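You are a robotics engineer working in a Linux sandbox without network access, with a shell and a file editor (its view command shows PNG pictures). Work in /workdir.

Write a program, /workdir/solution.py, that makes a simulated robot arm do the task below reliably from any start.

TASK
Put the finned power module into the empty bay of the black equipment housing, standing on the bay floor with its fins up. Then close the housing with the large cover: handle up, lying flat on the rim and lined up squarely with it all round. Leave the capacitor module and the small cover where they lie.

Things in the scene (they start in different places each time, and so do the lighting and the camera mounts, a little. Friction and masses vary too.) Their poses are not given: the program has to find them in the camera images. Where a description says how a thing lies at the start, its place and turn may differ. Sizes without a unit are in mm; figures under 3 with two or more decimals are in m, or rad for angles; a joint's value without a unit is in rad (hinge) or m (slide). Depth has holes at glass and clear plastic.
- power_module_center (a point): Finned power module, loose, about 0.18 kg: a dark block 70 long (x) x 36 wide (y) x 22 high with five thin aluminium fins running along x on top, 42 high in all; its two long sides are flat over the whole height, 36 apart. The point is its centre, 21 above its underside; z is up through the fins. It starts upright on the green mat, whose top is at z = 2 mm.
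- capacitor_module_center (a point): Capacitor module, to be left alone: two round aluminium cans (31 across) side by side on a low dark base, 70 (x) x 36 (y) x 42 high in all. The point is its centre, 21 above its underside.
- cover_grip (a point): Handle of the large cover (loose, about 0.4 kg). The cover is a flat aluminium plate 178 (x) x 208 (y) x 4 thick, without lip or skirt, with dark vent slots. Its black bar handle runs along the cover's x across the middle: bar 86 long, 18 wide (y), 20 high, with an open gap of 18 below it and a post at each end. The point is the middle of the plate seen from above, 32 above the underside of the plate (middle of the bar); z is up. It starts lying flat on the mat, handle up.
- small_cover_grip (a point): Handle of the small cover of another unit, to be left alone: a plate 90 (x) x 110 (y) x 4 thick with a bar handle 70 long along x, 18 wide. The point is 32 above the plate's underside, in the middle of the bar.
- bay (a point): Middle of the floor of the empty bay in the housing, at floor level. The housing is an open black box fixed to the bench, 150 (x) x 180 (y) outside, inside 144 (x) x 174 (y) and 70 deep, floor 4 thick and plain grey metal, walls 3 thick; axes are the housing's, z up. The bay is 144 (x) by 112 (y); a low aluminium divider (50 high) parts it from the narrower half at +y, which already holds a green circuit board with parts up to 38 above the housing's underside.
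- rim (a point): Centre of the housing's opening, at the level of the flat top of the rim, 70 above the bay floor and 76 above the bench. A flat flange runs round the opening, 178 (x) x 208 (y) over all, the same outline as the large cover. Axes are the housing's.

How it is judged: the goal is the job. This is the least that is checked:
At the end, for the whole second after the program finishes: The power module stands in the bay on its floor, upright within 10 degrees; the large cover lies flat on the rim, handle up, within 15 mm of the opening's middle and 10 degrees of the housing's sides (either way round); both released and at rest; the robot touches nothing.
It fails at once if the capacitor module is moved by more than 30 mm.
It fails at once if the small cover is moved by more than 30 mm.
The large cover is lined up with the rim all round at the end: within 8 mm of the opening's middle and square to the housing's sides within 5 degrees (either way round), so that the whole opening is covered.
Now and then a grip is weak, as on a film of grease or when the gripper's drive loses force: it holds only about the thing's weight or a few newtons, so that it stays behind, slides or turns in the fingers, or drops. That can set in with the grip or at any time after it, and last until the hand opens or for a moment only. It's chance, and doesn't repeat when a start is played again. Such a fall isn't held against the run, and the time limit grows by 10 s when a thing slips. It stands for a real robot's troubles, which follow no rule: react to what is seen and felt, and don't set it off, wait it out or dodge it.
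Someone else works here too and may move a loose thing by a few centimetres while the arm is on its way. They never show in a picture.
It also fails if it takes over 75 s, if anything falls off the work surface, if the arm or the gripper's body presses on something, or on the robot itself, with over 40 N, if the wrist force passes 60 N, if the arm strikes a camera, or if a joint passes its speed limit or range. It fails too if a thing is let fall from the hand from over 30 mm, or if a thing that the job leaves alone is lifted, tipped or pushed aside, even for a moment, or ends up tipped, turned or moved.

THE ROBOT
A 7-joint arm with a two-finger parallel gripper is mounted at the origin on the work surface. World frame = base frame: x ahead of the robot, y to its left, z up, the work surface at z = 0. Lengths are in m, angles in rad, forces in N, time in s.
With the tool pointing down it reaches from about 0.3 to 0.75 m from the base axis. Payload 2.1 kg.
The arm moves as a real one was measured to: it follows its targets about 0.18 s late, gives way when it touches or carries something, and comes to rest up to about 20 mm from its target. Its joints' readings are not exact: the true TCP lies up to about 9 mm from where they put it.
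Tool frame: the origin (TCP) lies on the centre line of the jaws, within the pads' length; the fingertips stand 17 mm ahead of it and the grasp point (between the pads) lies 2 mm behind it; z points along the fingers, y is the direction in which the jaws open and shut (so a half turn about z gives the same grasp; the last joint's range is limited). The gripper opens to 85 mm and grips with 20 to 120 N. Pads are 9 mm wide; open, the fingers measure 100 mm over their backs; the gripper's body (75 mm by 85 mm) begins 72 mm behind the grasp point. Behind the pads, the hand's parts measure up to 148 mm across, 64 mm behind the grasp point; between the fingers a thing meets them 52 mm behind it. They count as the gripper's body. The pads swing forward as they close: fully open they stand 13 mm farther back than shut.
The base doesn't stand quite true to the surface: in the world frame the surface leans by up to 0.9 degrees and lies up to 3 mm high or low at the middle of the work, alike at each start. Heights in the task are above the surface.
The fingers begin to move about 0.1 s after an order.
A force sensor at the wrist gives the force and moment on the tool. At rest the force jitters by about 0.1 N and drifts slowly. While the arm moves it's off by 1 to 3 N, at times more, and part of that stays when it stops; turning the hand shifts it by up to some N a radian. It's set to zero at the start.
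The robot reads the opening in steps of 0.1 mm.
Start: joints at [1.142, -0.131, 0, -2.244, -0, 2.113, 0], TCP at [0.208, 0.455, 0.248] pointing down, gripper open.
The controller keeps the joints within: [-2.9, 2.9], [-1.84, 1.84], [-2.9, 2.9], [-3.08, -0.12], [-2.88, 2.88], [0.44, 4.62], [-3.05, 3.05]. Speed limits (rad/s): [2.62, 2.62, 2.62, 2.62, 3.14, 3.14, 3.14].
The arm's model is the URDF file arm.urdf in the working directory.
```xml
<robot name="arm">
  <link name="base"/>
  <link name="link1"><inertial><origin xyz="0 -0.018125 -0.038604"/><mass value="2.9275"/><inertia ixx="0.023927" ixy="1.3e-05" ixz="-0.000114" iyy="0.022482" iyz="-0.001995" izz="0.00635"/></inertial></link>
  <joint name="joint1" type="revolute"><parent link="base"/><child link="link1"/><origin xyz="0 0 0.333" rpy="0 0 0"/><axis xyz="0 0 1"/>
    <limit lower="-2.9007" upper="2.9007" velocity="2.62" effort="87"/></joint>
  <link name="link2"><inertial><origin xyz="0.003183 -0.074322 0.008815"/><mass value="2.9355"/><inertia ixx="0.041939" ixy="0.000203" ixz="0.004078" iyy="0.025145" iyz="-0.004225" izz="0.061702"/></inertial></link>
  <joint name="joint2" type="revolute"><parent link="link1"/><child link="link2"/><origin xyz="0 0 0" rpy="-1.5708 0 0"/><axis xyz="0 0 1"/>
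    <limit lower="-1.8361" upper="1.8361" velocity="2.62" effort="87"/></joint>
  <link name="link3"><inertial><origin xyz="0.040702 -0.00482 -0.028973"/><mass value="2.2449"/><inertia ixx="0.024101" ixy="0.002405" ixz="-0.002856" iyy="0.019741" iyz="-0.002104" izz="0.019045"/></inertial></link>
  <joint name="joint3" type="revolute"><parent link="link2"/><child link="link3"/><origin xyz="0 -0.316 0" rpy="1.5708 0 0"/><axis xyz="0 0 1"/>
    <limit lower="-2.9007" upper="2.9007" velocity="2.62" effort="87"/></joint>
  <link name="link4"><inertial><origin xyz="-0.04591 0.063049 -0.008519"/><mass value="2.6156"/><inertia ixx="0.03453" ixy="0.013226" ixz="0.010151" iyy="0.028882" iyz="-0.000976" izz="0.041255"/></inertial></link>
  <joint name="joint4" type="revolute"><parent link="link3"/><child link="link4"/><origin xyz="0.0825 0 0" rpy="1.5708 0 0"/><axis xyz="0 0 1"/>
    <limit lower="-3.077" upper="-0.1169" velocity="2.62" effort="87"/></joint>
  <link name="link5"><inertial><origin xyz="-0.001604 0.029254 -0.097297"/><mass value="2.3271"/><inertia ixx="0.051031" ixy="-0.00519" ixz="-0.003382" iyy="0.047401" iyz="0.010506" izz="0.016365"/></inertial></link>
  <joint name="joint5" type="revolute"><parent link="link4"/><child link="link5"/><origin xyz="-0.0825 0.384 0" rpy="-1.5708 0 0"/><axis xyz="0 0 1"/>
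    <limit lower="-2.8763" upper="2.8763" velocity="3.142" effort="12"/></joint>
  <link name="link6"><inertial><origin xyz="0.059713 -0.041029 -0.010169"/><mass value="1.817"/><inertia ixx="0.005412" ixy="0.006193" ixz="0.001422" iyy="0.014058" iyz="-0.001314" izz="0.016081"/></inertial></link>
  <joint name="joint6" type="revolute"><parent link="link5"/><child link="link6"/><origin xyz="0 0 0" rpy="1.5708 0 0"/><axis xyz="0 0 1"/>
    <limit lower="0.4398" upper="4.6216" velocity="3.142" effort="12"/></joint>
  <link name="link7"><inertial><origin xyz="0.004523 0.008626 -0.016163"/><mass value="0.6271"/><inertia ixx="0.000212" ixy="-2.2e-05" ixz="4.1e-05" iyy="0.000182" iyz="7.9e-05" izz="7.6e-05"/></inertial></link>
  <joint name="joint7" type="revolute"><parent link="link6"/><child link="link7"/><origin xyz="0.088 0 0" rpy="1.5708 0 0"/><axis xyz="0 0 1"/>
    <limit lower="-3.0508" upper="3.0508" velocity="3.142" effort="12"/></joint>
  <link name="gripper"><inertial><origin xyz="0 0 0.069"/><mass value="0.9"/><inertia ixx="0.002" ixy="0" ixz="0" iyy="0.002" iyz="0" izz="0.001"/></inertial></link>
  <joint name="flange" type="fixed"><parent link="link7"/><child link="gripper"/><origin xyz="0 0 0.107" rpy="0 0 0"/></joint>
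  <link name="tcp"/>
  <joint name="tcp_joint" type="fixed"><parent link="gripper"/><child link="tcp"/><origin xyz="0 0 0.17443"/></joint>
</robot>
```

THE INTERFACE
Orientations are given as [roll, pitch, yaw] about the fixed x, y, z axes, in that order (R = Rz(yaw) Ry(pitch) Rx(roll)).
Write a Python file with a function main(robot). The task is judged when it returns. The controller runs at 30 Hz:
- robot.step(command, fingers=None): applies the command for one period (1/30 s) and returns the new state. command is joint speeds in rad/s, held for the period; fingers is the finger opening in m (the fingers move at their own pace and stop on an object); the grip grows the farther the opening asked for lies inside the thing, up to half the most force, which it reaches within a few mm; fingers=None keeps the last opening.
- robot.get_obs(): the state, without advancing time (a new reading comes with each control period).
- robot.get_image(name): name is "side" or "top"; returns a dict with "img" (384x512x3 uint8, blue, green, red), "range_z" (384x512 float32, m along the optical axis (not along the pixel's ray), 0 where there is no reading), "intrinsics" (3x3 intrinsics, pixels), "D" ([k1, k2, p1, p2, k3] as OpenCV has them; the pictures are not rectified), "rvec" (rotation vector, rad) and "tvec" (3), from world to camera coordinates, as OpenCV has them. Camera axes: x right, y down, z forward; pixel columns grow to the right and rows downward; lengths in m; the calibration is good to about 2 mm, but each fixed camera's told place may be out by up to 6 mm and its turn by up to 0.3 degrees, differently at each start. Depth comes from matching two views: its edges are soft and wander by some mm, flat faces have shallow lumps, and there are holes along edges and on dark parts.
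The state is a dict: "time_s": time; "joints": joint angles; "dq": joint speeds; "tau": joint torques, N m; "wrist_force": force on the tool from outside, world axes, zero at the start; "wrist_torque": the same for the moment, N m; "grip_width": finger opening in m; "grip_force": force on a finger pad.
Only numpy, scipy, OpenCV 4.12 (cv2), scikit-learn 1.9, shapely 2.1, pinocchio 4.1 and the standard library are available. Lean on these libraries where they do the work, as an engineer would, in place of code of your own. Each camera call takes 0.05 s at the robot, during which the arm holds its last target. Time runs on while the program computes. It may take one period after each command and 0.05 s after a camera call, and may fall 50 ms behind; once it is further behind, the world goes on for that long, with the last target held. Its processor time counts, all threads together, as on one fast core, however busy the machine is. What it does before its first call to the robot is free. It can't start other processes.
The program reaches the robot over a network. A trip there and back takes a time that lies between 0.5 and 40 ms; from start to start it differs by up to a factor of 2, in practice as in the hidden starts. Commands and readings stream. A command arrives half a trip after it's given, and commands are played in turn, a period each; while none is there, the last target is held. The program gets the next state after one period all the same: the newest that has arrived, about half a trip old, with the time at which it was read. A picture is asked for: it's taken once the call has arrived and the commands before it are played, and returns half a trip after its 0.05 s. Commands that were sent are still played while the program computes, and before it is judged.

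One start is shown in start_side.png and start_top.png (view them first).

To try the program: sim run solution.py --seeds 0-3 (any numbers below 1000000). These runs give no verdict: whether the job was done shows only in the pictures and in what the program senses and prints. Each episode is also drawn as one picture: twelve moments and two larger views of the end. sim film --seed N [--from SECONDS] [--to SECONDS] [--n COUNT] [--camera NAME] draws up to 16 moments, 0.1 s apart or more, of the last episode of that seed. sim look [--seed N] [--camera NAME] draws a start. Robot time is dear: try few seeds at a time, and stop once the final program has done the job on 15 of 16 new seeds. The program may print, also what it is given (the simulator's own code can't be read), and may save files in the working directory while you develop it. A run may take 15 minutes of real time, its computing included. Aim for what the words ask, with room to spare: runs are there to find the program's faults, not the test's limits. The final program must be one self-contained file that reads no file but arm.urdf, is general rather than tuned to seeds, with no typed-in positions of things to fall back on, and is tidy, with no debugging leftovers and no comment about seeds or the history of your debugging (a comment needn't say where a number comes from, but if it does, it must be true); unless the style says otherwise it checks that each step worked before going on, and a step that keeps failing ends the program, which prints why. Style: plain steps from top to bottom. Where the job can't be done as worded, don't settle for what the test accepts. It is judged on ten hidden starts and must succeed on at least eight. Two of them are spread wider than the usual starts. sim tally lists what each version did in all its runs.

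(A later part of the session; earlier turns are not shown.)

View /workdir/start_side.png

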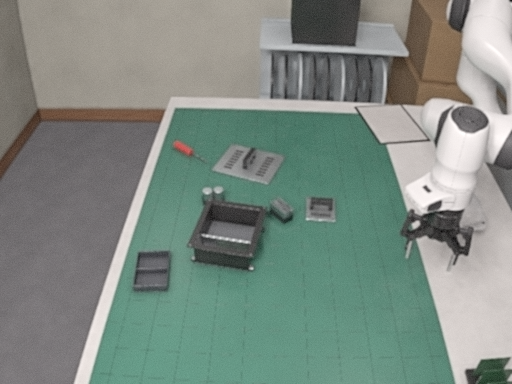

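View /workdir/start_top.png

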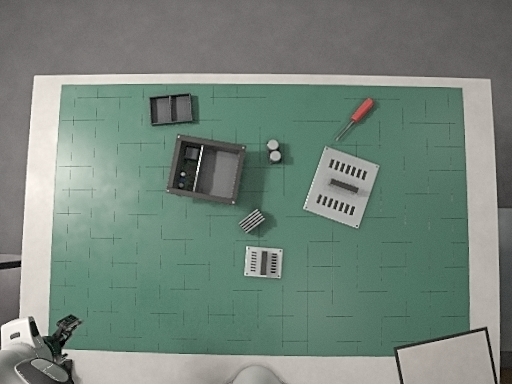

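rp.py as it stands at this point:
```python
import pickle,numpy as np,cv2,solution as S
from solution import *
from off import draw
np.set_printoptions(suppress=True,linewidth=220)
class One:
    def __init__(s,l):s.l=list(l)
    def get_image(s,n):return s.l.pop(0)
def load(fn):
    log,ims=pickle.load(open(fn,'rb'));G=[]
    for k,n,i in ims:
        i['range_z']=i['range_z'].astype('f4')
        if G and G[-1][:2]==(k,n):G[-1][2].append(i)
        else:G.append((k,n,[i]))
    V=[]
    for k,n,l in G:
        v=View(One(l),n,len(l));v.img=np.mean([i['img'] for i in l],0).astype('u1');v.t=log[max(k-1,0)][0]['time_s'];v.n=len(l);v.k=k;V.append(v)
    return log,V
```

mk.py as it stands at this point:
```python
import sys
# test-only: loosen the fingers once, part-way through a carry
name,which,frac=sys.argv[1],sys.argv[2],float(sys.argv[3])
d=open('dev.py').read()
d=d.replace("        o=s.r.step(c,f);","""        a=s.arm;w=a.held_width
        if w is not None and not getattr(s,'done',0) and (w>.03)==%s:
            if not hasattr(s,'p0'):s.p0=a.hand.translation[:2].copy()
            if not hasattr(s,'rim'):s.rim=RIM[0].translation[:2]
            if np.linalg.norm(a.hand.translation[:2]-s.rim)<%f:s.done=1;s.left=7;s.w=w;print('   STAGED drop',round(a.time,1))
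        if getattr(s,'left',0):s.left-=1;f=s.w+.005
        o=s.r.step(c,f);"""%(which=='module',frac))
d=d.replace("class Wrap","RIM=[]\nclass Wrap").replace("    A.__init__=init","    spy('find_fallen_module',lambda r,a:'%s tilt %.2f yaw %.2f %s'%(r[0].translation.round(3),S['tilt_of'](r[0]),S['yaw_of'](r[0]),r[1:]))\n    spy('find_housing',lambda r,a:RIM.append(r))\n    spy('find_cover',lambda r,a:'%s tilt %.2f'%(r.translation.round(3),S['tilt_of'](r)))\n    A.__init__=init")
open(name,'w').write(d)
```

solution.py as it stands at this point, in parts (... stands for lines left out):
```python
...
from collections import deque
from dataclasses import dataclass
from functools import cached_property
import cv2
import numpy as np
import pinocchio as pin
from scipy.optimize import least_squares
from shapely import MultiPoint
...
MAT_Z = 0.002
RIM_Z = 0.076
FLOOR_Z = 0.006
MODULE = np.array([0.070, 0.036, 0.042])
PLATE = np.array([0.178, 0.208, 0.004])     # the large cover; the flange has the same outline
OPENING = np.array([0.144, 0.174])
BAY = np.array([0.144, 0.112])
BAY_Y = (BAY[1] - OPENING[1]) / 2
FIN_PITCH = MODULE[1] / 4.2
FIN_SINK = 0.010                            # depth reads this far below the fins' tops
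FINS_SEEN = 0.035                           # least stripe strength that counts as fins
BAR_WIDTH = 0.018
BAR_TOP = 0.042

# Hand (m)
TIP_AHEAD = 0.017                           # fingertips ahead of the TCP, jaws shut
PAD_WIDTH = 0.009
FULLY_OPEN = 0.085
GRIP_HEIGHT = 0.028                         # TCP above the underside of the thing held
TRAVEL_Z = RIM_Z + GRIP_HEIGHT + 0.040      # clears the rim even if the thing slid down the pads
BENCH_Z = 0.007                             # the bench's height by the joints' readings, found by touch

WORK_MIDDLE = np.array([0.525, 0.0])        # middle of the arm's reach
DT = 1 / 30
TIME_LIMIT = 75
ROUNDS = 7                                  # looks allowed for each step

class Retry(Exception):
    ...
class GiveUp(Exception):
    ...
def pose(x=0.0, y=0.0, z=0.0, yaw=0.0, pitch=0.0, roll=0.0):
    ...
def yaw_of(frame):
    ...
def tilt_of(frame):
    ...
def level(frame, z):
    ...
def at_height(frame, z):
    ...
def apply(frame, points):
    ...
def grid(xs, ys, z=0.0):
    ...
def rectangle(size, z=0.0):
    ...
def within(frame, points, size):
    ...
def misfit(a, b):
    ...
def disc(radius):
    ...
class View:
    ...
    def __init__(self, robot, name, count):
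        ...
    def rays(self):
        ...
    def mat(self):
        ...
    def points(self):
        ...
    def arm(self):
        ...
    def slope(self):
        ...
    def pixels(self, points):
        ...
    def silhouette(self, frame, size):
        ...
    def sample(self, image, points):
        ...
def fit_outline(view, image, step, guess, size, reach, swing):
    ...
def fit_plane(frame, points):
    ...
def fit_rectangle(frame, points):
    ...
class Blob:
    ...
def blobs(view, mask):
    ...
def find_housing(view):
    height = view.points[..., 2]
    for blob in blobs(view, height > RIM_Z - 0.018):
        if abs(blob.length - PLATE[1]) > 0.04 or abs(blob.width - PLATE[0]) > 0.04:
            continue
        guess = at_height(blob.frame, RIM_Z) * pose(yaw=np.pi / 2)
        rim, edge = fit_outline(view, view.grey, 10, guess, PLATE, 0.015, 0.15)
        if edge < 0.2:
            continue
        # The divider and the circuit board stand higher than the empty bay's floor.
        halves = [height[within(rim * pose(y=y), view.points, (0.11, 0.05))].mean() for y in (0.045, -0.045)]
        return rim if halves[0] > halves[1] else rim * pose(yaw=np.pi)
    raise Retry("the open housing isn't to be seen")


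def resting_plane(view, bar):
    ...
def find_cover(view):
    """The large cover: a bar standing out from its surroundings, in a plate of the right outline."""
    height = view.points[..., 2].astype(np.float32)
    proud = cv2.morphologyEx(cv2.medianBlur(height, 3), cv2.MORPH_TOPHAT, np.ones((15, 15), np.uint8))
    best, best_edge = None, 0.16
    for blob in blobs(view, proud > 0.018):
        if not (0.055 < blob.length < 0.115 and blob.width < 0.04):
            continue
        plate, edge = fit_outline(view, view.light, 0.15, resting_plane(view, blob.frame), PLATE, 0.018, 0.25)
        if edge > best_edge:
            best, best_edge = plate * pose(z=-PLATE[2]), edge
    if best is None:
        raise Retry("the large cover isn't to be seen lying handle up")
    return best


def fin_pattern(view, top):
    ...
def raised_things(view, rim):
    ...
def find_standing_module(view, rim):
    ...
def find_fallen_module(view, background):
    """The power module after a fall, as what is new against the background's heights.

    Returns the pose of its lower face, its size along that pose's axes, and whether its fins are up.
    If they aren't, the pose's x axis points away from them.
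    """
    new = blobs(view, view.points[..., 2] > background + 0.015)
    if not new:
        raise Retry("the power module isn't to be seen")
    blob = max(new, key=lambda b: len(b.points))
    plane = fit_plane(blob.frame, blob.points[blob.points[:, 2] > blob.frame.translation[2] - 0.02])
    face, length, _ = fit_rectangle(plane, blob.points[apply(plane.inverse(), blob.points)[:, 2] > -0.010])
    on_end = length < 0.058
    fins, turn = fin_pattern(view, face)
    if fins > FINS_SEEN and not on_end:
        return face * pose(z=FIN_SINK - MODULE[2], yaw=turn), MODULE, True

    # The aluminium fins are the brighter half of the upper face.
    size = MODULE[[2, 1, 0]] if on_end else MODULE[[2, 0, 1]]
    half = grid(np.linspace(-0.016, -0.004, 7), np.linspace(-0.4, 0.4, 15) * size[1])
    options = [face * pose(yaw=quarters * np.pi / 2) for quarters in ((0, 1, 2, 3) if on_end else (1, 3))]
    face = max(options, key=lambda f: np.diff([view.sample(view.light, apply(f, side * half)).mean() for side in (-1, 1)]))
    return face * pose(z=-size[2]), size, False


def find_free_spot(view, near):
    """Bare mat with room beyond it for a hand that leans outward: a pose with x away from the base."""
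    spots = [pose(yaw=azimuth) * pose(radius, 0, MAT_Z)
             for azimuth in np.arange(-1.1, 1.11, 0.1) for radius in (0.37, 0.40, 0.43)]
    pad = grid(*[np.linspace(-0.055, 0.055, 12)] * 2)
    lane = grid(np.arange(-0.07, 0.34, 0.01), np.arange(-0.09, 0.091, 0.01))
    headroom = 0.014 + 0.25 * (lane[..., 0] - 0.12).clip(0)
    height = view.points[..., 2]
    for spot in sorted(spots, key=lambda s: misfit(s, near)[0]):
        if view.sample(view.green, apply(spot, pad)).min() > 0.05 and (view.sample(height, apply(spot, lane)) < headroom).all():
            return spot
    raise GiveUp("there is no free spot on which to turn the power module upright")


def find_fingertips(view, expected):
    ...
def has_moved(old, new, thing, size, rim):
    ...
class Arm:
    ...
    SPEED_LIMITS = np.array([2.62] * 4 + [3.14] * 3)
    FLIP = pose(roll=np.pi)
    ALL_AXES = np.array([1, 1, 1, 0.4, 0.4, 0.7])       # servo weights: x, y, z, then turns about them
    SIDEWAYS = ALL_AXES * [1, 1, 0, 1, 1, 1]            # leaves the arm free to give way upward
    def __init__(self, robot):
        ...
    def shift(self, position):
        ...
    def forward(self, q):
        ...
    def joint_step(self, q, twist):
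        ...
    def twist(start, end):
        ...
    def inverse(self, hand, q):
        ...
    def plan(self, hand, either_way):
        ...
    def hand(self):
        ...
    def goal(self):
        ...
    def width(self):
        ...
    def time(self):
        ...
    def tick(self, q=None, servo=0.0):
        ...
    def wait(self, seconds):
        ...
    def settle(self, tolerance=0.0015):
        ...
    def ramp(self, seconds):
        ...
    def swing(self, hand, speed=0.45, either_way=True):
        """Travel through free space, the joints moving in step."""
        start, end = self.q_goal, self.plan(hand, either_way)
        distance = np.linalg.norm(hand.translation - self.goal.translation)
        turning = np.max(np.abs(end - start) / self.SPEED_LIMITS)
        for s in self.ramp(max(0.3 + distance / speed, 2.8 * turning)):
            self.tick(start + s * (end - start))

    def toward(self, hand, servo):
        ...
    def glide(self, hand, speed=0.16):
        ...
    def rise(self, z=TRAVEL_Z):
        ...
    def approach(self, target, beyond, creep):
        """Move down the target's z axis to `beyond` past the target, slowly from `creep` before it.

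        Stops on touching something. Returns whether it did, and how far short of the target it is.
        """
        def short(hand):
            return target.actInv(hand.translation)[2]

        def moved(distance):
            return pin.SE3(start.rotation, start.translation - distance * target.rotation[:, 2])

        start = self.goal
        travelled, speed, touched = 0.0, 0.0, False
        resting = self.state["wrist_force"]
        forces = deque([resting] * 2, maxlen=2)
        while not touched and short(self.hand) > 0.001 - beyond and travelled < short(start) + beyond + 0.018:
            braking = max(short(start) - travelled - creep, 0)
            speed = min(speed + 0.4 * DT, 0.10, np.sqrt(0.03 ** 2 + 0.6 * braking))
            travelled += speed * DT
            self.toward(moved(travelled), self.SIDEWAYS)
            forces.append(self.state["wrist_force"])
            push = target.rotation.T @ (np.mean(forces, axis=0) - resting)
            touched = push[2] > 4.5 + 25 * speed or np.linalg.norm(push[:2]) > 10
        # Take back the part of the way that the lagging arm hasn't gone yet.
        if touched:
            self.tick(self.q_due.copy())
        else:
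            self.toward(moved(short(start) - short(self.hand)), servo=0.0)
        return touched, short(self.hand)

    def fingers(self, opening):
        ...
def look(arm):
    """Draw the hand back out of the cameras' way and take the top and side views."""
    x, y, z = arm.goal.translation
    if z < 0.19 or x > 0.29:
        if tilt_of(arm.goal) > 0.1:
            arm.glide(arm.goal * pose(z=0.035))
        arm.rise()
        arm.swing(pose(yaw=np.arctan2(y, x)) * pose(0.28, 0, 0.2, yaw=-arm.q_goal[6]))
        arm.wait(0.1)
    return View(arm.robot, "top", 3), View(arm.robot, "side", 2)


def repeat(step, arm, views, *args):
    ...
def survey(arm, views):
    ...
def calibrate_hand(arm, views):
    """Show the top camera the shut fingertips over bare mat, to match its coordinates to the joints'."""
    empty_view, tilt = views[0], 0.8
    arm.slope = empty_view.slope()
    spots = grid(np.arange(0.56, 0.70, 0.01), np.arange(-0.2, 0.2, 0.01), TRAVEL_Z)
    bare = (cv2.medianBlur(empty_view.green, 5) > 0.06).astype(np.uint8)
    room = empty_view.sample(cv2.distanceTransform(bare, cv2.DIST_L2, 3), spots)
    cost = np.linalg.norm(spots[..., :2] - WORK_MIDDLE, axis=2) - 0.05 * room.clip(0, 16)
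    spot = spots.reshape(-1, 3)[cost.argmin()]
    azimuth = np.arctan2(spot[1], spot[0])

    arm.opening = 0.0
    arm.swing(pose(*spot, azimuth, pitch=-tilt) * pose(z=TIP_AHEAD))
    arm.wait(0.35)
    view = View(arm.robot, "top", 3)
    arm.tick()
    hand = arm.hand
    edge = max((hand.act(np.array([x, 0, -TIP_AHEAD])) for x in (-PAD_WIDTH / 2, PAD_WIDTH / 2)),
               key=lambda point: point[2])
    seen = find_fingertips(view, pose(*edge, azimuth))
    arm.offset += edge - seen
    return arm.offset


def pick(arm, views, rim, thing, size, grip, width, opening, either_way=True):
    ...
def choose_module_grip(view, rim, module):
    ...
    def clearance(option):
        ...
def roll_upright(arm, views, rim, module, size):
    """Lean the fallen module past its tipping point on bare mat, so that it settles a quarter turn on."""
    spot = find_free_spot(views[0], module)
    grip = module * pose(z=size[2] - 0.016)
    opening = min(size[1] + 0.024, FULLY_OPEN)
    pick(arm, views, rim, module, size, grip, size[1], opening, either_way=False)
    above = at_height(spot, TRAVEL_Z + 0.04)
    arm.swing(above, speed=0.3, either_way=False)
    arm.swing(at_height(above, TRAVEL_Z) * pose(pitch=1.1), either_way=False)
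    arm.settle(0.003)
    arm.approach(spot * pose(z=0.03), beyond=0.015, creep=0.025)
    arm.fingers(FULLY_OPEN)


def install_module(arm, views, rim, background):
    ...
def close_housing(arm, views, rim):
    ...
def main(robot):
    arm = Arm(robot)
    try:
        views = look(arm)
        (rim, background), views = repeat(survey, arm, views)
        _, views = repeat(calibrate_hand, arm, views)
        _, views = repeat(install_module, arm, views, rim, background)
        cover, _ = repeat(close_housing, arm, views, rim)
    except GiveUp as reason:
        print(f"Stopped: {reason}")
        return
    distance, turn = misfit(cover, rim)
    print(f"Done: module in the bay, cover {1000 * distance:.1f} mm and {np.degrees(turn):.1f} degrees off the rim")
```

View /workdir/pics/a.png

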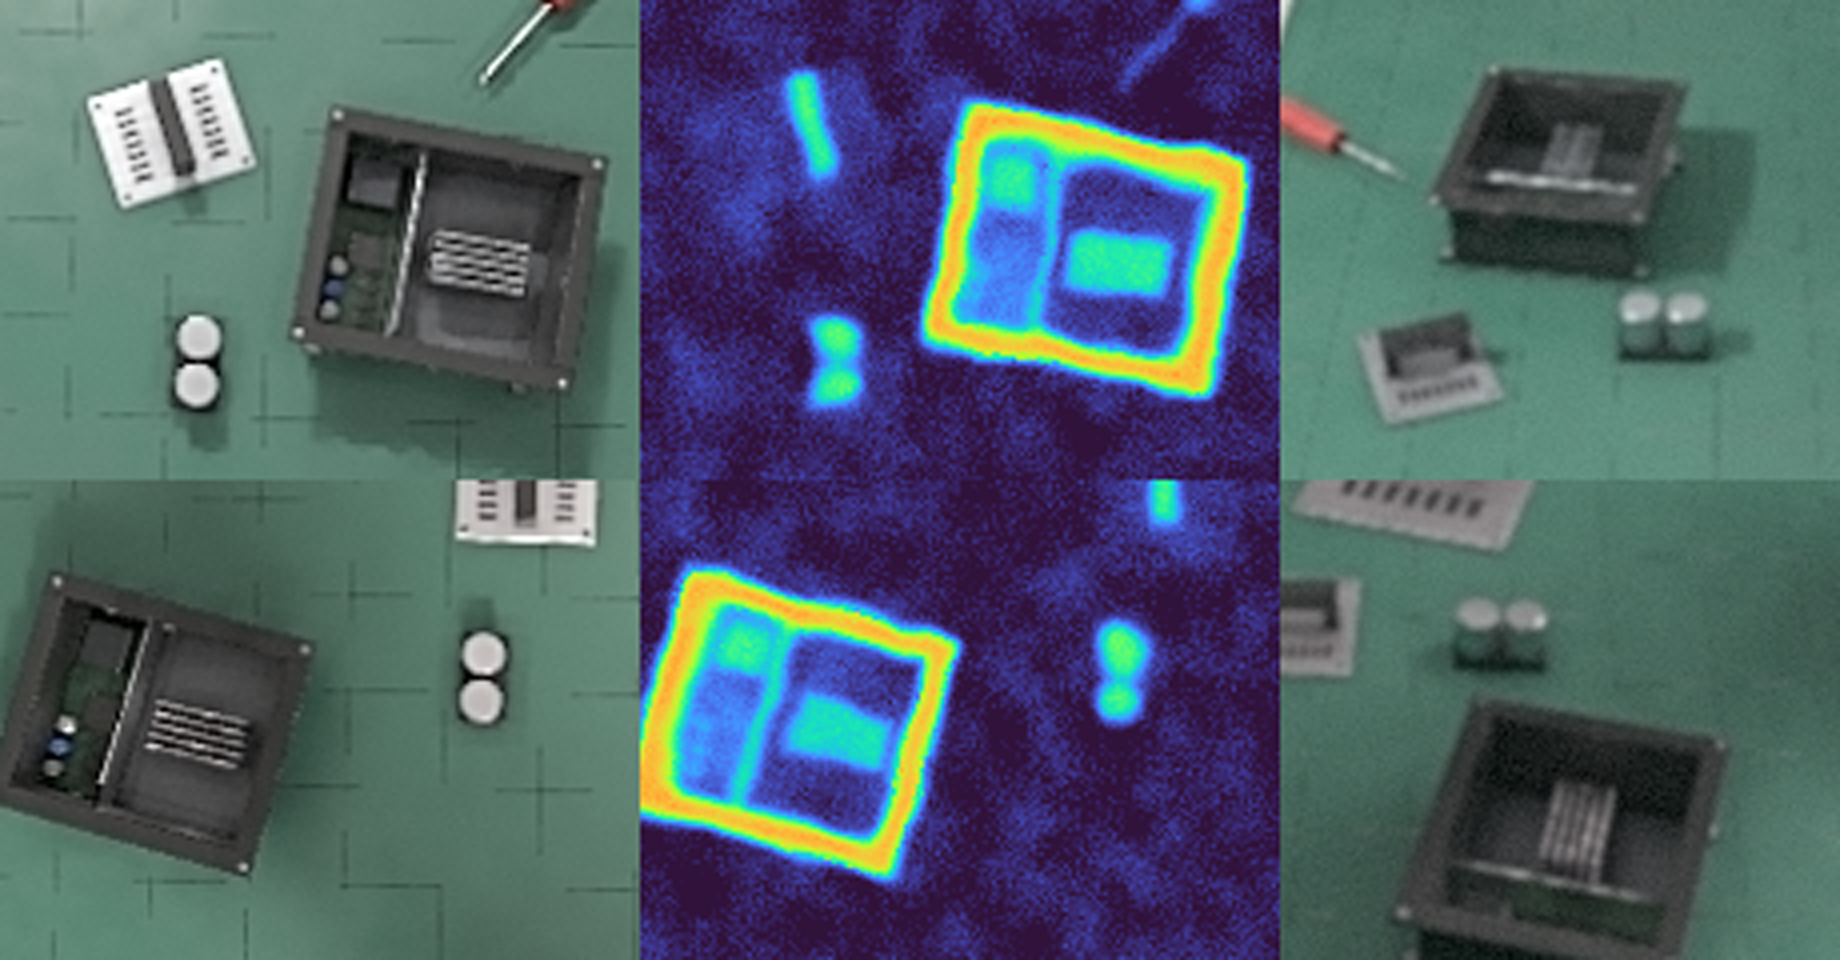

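```bash
cd /workdir; python - <<'E'
s=open('solution.py').read()
def sub(a,b):
    global s
    assert a in s,a
    s=s.replace(a,b)
sub("        arm.swing(pose(yaw=np.arctan2(y, x)) * pose(0.28","        azimuth = np.copysign(max(abs(np.arctan2(y, x)), 0.6), y)\n        arm.swing(pose(yaw=azimuth) * pose(0.28")
sub("def find_free_spot(view, near):","def find_free_spot(view, module, size):")
sub("    height = view.points[..., 2]\n    for spot in sorted(spots, key=lambda s: misfit(s, near)[0]):\n        if view.sample(view.green, apply(spot, pad)).min() > 0.05 and (view.sample(height, apply(spot, lane)) < headroom).all():",
"    height = np.where(view.silhouette(module, size + 0.016), MAT_Z, view.points[..., 2])\n    for spot in sorted(spots, key=lambda s: misfit(s, module)[0]):\n        bare = view.sample(view.green, apply(spot, pad)).min() > 0.05\n        if bare and (view.sample(height, apply(spot, lane)) < headroom).all():")
sub("find_free_spot(views[0], module)","find_free_spot(views[0], module, size)")
sub("room.clip(0, 16)","room.clip(0, 20)")
sub('''        for s in self.ramp(max(0.3 + distance / speed, 2.8 * turning)):
            self.tick(start + s * (end - start))
''','''        resting = self.state["wrist_force"]
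        for s in self.ramp(max(0.3 + distance / speed, 2.8 * turning)):
            self.tick(start + s * (end - start))
            if np.linalg.norm(self.state["wrist_force"] - resting) > 30:
                self.tick(self.state["joints"].copy())
                self.wait(0.3)
                raise GiveUp("the hand struck something on its way")
''')
sub("# the bench's height by the joints' readings, found by touch","# how high the joints' readings put the bench, measured by touch")
sub('''    face = max(options, key=lambda f: np.diff([view.sample(view.light, apply(f, side * half)).mean() for side in (-1, 1)]))
''','''    contrasts = [np.mean(view.sample(view.light, apply(f, half)) - view.sample(view.light, apply(f, -half)))
                 for f in options]
    face = options[np.argmax(contrasts)]
''')
sub("        _, views = repeat(install_module","        module, views = repeat(install_module")
sub('''    print(f"Done: module in the bay, cover {1000 * distance:.1f} mm and {np.degrees(turn):.1f} degrees off the rim")''',
'''    print(f"Done: module {1000 * misfit(module, rim * pose(y=BAY_Y))[0]:.0f} mm from the bay's middle, "
          f"cover {1000 * distance:.1f} mm and {np.degrees(turn):.1f} degrees off the rim")''')
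open('solution.py','w').write(s)
E
cat > p11.py <<'E'
from rp import *
import glob
Z=[];T=[];E=[];Ed=[]
fp=S.fit_plane;last=[]
def f2(a,b):r=fp(a,b);last.append(r);return r
S.fit_plane=f2
ml=cv2.minMaxLoc
def m2(a):r=ml(a);E.append(r[0]);return r
cv2.minMaxLoc=m2
for fn in sorted(glob.glob('data/r*')):
    try:log,V=load(fn)
    except Exception:continue
    class R:
        def get_obs(s):return log[0][0]
    a=Arm(R());a.slope=V[0].slope();v=V[2];h=a.forward(log[v.k][0]['joints']);e=h.act(np.array([.0045,0,-.017]));find_fingertips(v,pose(*e,np.arctan2(e[1],e[0])))
    for v in(V[0],[v for v in V if v.name=='top'][-1]):
        last.clear();c=find_cover(v);p=min(last,key=lambda p:misfit(p,c)[0]);Z.append(p.translation[2]-c.translation[2]-.004);T.append(tilt_of(p))
print(np.percentile(Z,[0,50,100]),max(T),np.percentile(E,[0,50,100]))
log,V=load('data/r9186353.pkl');v=[v for v in V if v.name=='top' and v.n>=3 and v.t>9][0];f=find_fallen_module(v,survey(None,V)[1]);print(yaw_of(f[0]),find_free_spot(v,*f[:2]).translation)
E
python p11.py; awk 'length>120{print FILENAME": "FNR}' solution.py; python mk.py t_cov.py cover 0.245;  sim run t_cov.py --seeds 1,4,5
```

```text
[-0.0006889   0.00016437  0.00076665] 0.028466317186907175 [0.31964275 0.40525299 0.49470755]
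-1.7780516037392309 [ 0.30537418 -0.20891772  0.002     ]
seed 1: ran (44.65 s)
  peaks (forces smoothed over 0.04 s; joint_speed as a share of its limit): {'wrist_N': 8.23, 'joint_speed': 0.65}
  printed:
       calibrate_hand [ 7. -9.  7.]
       appr t=6.4 False -0.1 xy [0.3 0.1]
       appr t=13.2 True -0.3 xy [1.1 0.7]
       install_module in bay [ 2.3 -4.5]
       find_cover [ 0.554 -0.235  0.002] tilt 0.00
       appr t=20.8 False -0.3 xy [-0.4  0.2]
       STAGED drop 24.4
    25 s, close_housing: it slipped out of the fingers
       find_cover [0.645 0.096 0.002] tilt 0.00
       appr t=31.1 False 0.2 xy [-0.6 -0.1]
       appr t=36.9 True -1.8 xy [2.  0.9]
       fit_outline held [1.7 3.3] edge 0.159
       appr t=40.3 True -1.8 xy [2.2 1.6]
       fit_outline held [0.7 1. ] edge 0.153
       find_cover [0.559 0.354 0.076] tilt 0.00
    Done: module 5 mm from the bay's middle, cover 1.6 mm and 0.7 degrees off the rim
    data/r9865610.pkl
seed 4: ran (39.24 s)
  peaks (forces smoothed over 0.04 s; joint_speed as a share of its limit): {'wrist_N': 7.59, 'joint_speed': 0.66}
  printed:
       calibrate_hand [ 4.3 -1.3  7. ]
       appr t=6.3 False -0.6 xy [ 0.2 -0.5]
       appr t=12.8 True 0.4 xy [0.1 0.2]
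       install_module in bay [-1.   8.1]
       find_cover [ 0.578 -0.202  0.002] tilt 0.00
       appr t=20.1 False 0.1 xy [-0.7  0.3]
       STAGED drop 23.0
    23 s, close_housing: it slipped out of the fingers
       find_cover [0.696 0.183 0.002] tilt 0.00
       appr t=29.6 False -0.4 xy [-0.7 -0.3]
       appr t=35.1 True -1.5 xy [-0.  -0.3]
       fit_outline held [ 2.3 -0.7] edge 0.214
       find_cover [0.492 0.288 0.076] tilt 0.00
    Done: module 8 mm from the bay's middle, cover 2.6 mm and 0.1 degrees off the rim
    data/r9858565.pkl
seed 5: ran (43.8 s)
  peaks (forces smoothed over 0.04 s; joint_speed as a share of its limit): {'wrist_N': 7.28, 'joint_speed': 0.66}
  printed:
       calibrate_hand [ 2.5 -6.2  7. ]
       appr t=6.8 False 0.0 xy [-0.2 -0.1]
       appr t=12.8 True -1.5 xy [ 0.5 -0.2]
       install_module in bay [1.7 0.7]
       find_cover [0.473 0.318 0.002] tilt 0.00
       appr t=20.2 False -0.1 xy [-0.1  0.2]
       STAGED drop 23.2
    24 s, close_housing: it slipped out of the fingers
       find_cover [0.566 0.02  0.042] tilt 0.32
       appr t=28.9 False -0.3 xy [ 0.1 -0.3]
       appr t=35.2 True 0.5 xy [ 1.9 -0.2]
       fit_outline held [3.3 0.7] edge 0.089
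       appr t=37.5 True 0.5 xy [-0.8 -0.3]
       fit_outline held [-2.7 -0. ] edge 0.089
       appr t=39.8 True 0.6 xy [ 0.9 -0.1]
       fit_outline held [2.7 0. ] edge 0.089
       find_cover [ 0.492 -0.191  0.076] tilt 0.00
    Done: module 2 mm from the bay's middle, cover 2.6 mm and 0.4 degrees off the rim
    data/r9874401.pkl
seed 1 drawn, picture: /workdir/pics/film_58_1.png
seed 4 drawn, picture: /workdir/pics/film_58_4.png
seed 5 drawn, picture: /workdir/pics/film_58_5.png
3 run
```

```bash
cd /workdir; cat > p12.py <<'E'
from rp import *
import glob
L=[];P=[];D=[]
for fn in sorted(glob.glob('data/r*')):
    try:log,V=load(fn)
    except Exception:continue
    class R:
        def get_obs(s):return log[0][0]
    a=Arm(R());a.slope=V[0].slope();v=V[2];h=a.forward(log[v.k][0]['joints']);e=h.act(np.array([.0045,0,-.017]));az=np.arctan2(e[1],e[0]);s=find_fingertips(v,pose(*e,az))
    D.append((v,pose(*e,az)));ax=np.arange(-25,26)*.001;G=apply(pose(*s,az),grid(ax,ax));g=v.sample(v.green,G);c=(1-g/np.median(g[-12:])).clip(0,1);P.append(c)
    L.append(np.vstack([np.dstack([v.sample(v.img[...,k],G) for k in range(3)])*1.3,np.dstack([c*255]*3)]).clip(0,255).astype('u1'))
pickle.dump(D,open('data/tips.pk','wb')) if 0 else 0
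L=L[::2][:20];cv2.imwrite('pics/a.png',cv2.resize(np.vstack([np.hstack(L[:10]),np.hstack(L[10:20])]),None,fx=3.6,fy=3.6,interpolation=2))
print((np.mean(P,0)[9:36:2,11:40:2]*100).astype(int))
E
python p12.py
```

View /workdir/pics/a.png

```text
Traceback (most recent call last):
  File "/workdir/p12.py", line 13, in <module>
    L=L[::2][:20];cv2.imwrite('pics/a.png',cv2.resize(np.vstack([np.hstack(L[:10]),np.hstack(L[10:20])]),None,fx=3.6,fy=3.6,interpolation=2))
                                                      ~~~~~~~~~^^^^^^^^^^^^^^^^^^^^^^^^^^^^^^^^^^^^^^^^^
ValueError: all the input array dimensions except for the concatenation axis must match exactly, but along dimension 1, the array at index 0 has size 510 and the array at index 1 has size 459
```

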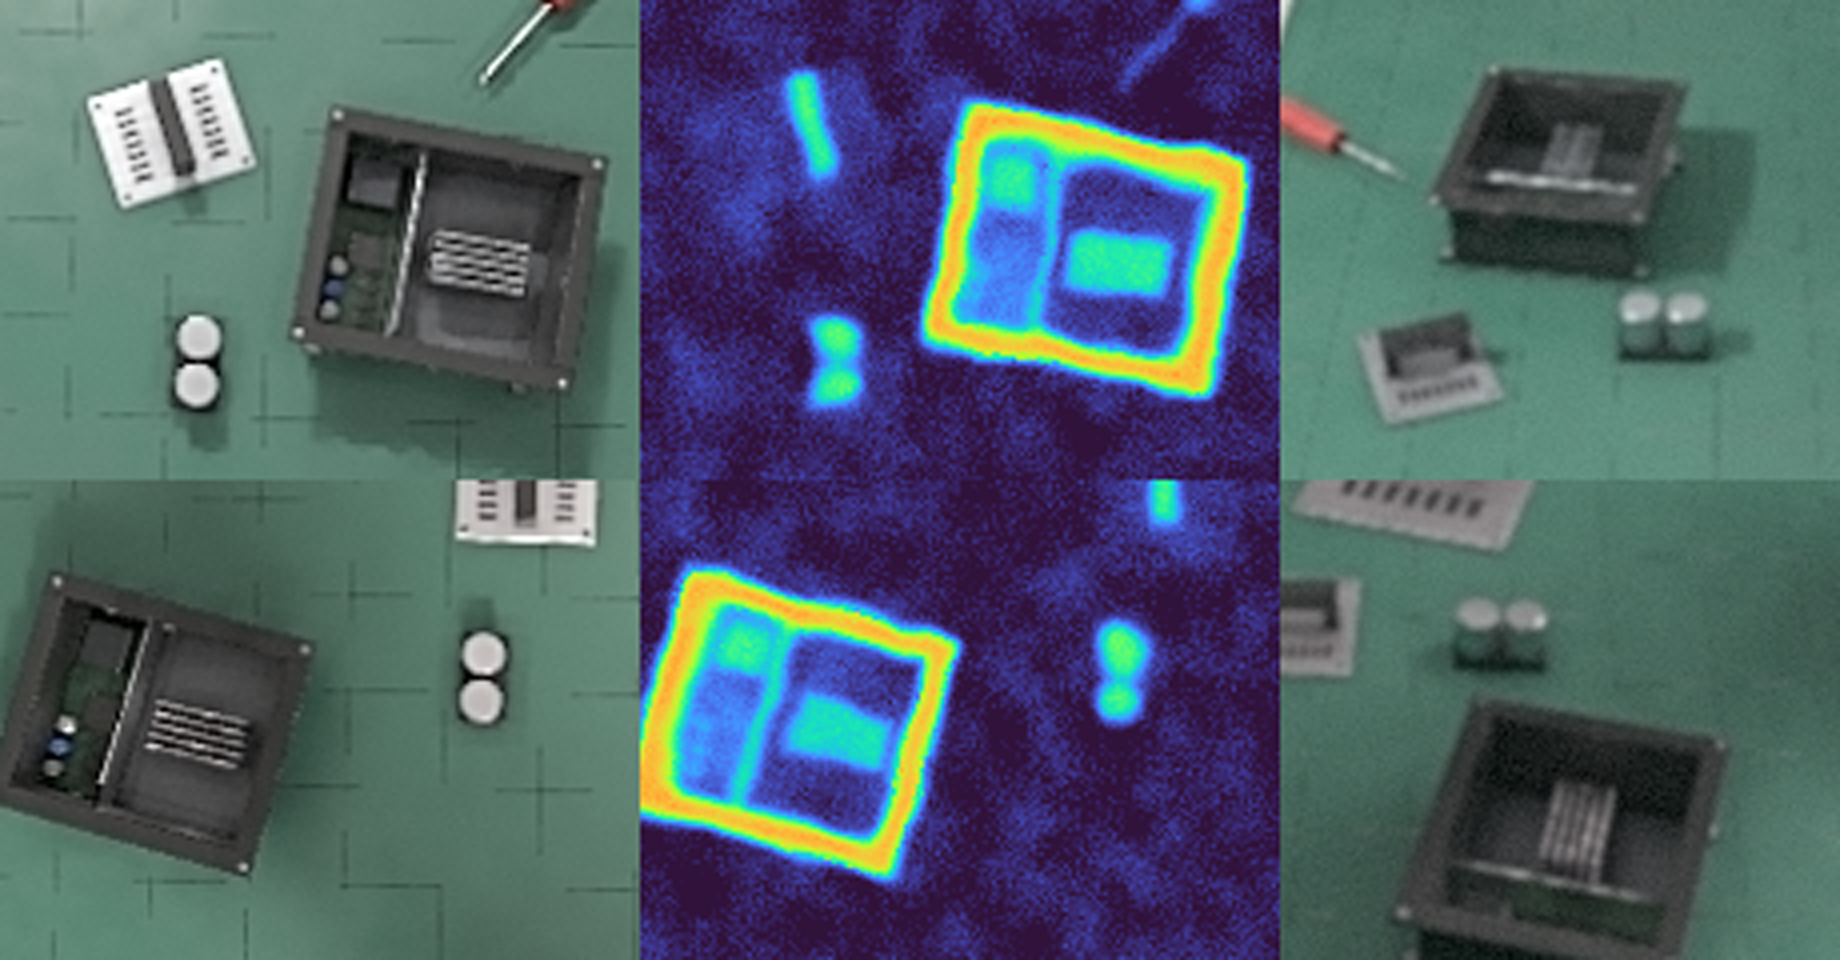

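```bash
cd /workdir; sed -i 's/L\[::2\]\[:20\]/L[:20]/' p12.py; python p12.py
```

View /workdir/pics/a.png

```text
[[22 30 45 63 77 82 83 84 84 78 63 46 26 19 18]
 [28 37 49 64 74 79 80 81 80 75 65 50 34 22 17]
 [26 36 48 61 71 75 76 77 77 72 63 49 35 24 16]
 [22 32 44 57 66 70 71 72 72 68 58 45 32 21 13]
 [18 27 38 51 60 64 64 65 65 62 53 40 27 17 10]
 [15 23 33 44 53 55 55 56 57 55 47 35 23 14  8]
 [11 18 26 36 43 44 44 44 47 46 39 29 18 11  6]
 [ 8 13 20 26 31 33 33 33 34 34 29 21 14  9  5]
 [ 6  9 14 19 22 24 24 24 24 23 19 14 10  6  4]
 [ 4  6  9 12 15 18 18 18 17 15 13  9  6  4  2]
 [ 2  3  5  7  9 11 11 11 10 10  8  6  4  3  2]
 [ 1  1  2  3  5  6  6  5  4  5  4  3  2  1  1]
 [ 0  1  1  1  2  3  2  1  1  2  2  1  1  1  1]
 [ 0  0  0  0  1  1  0  0  0  0  0  0  0  0  1]]
```

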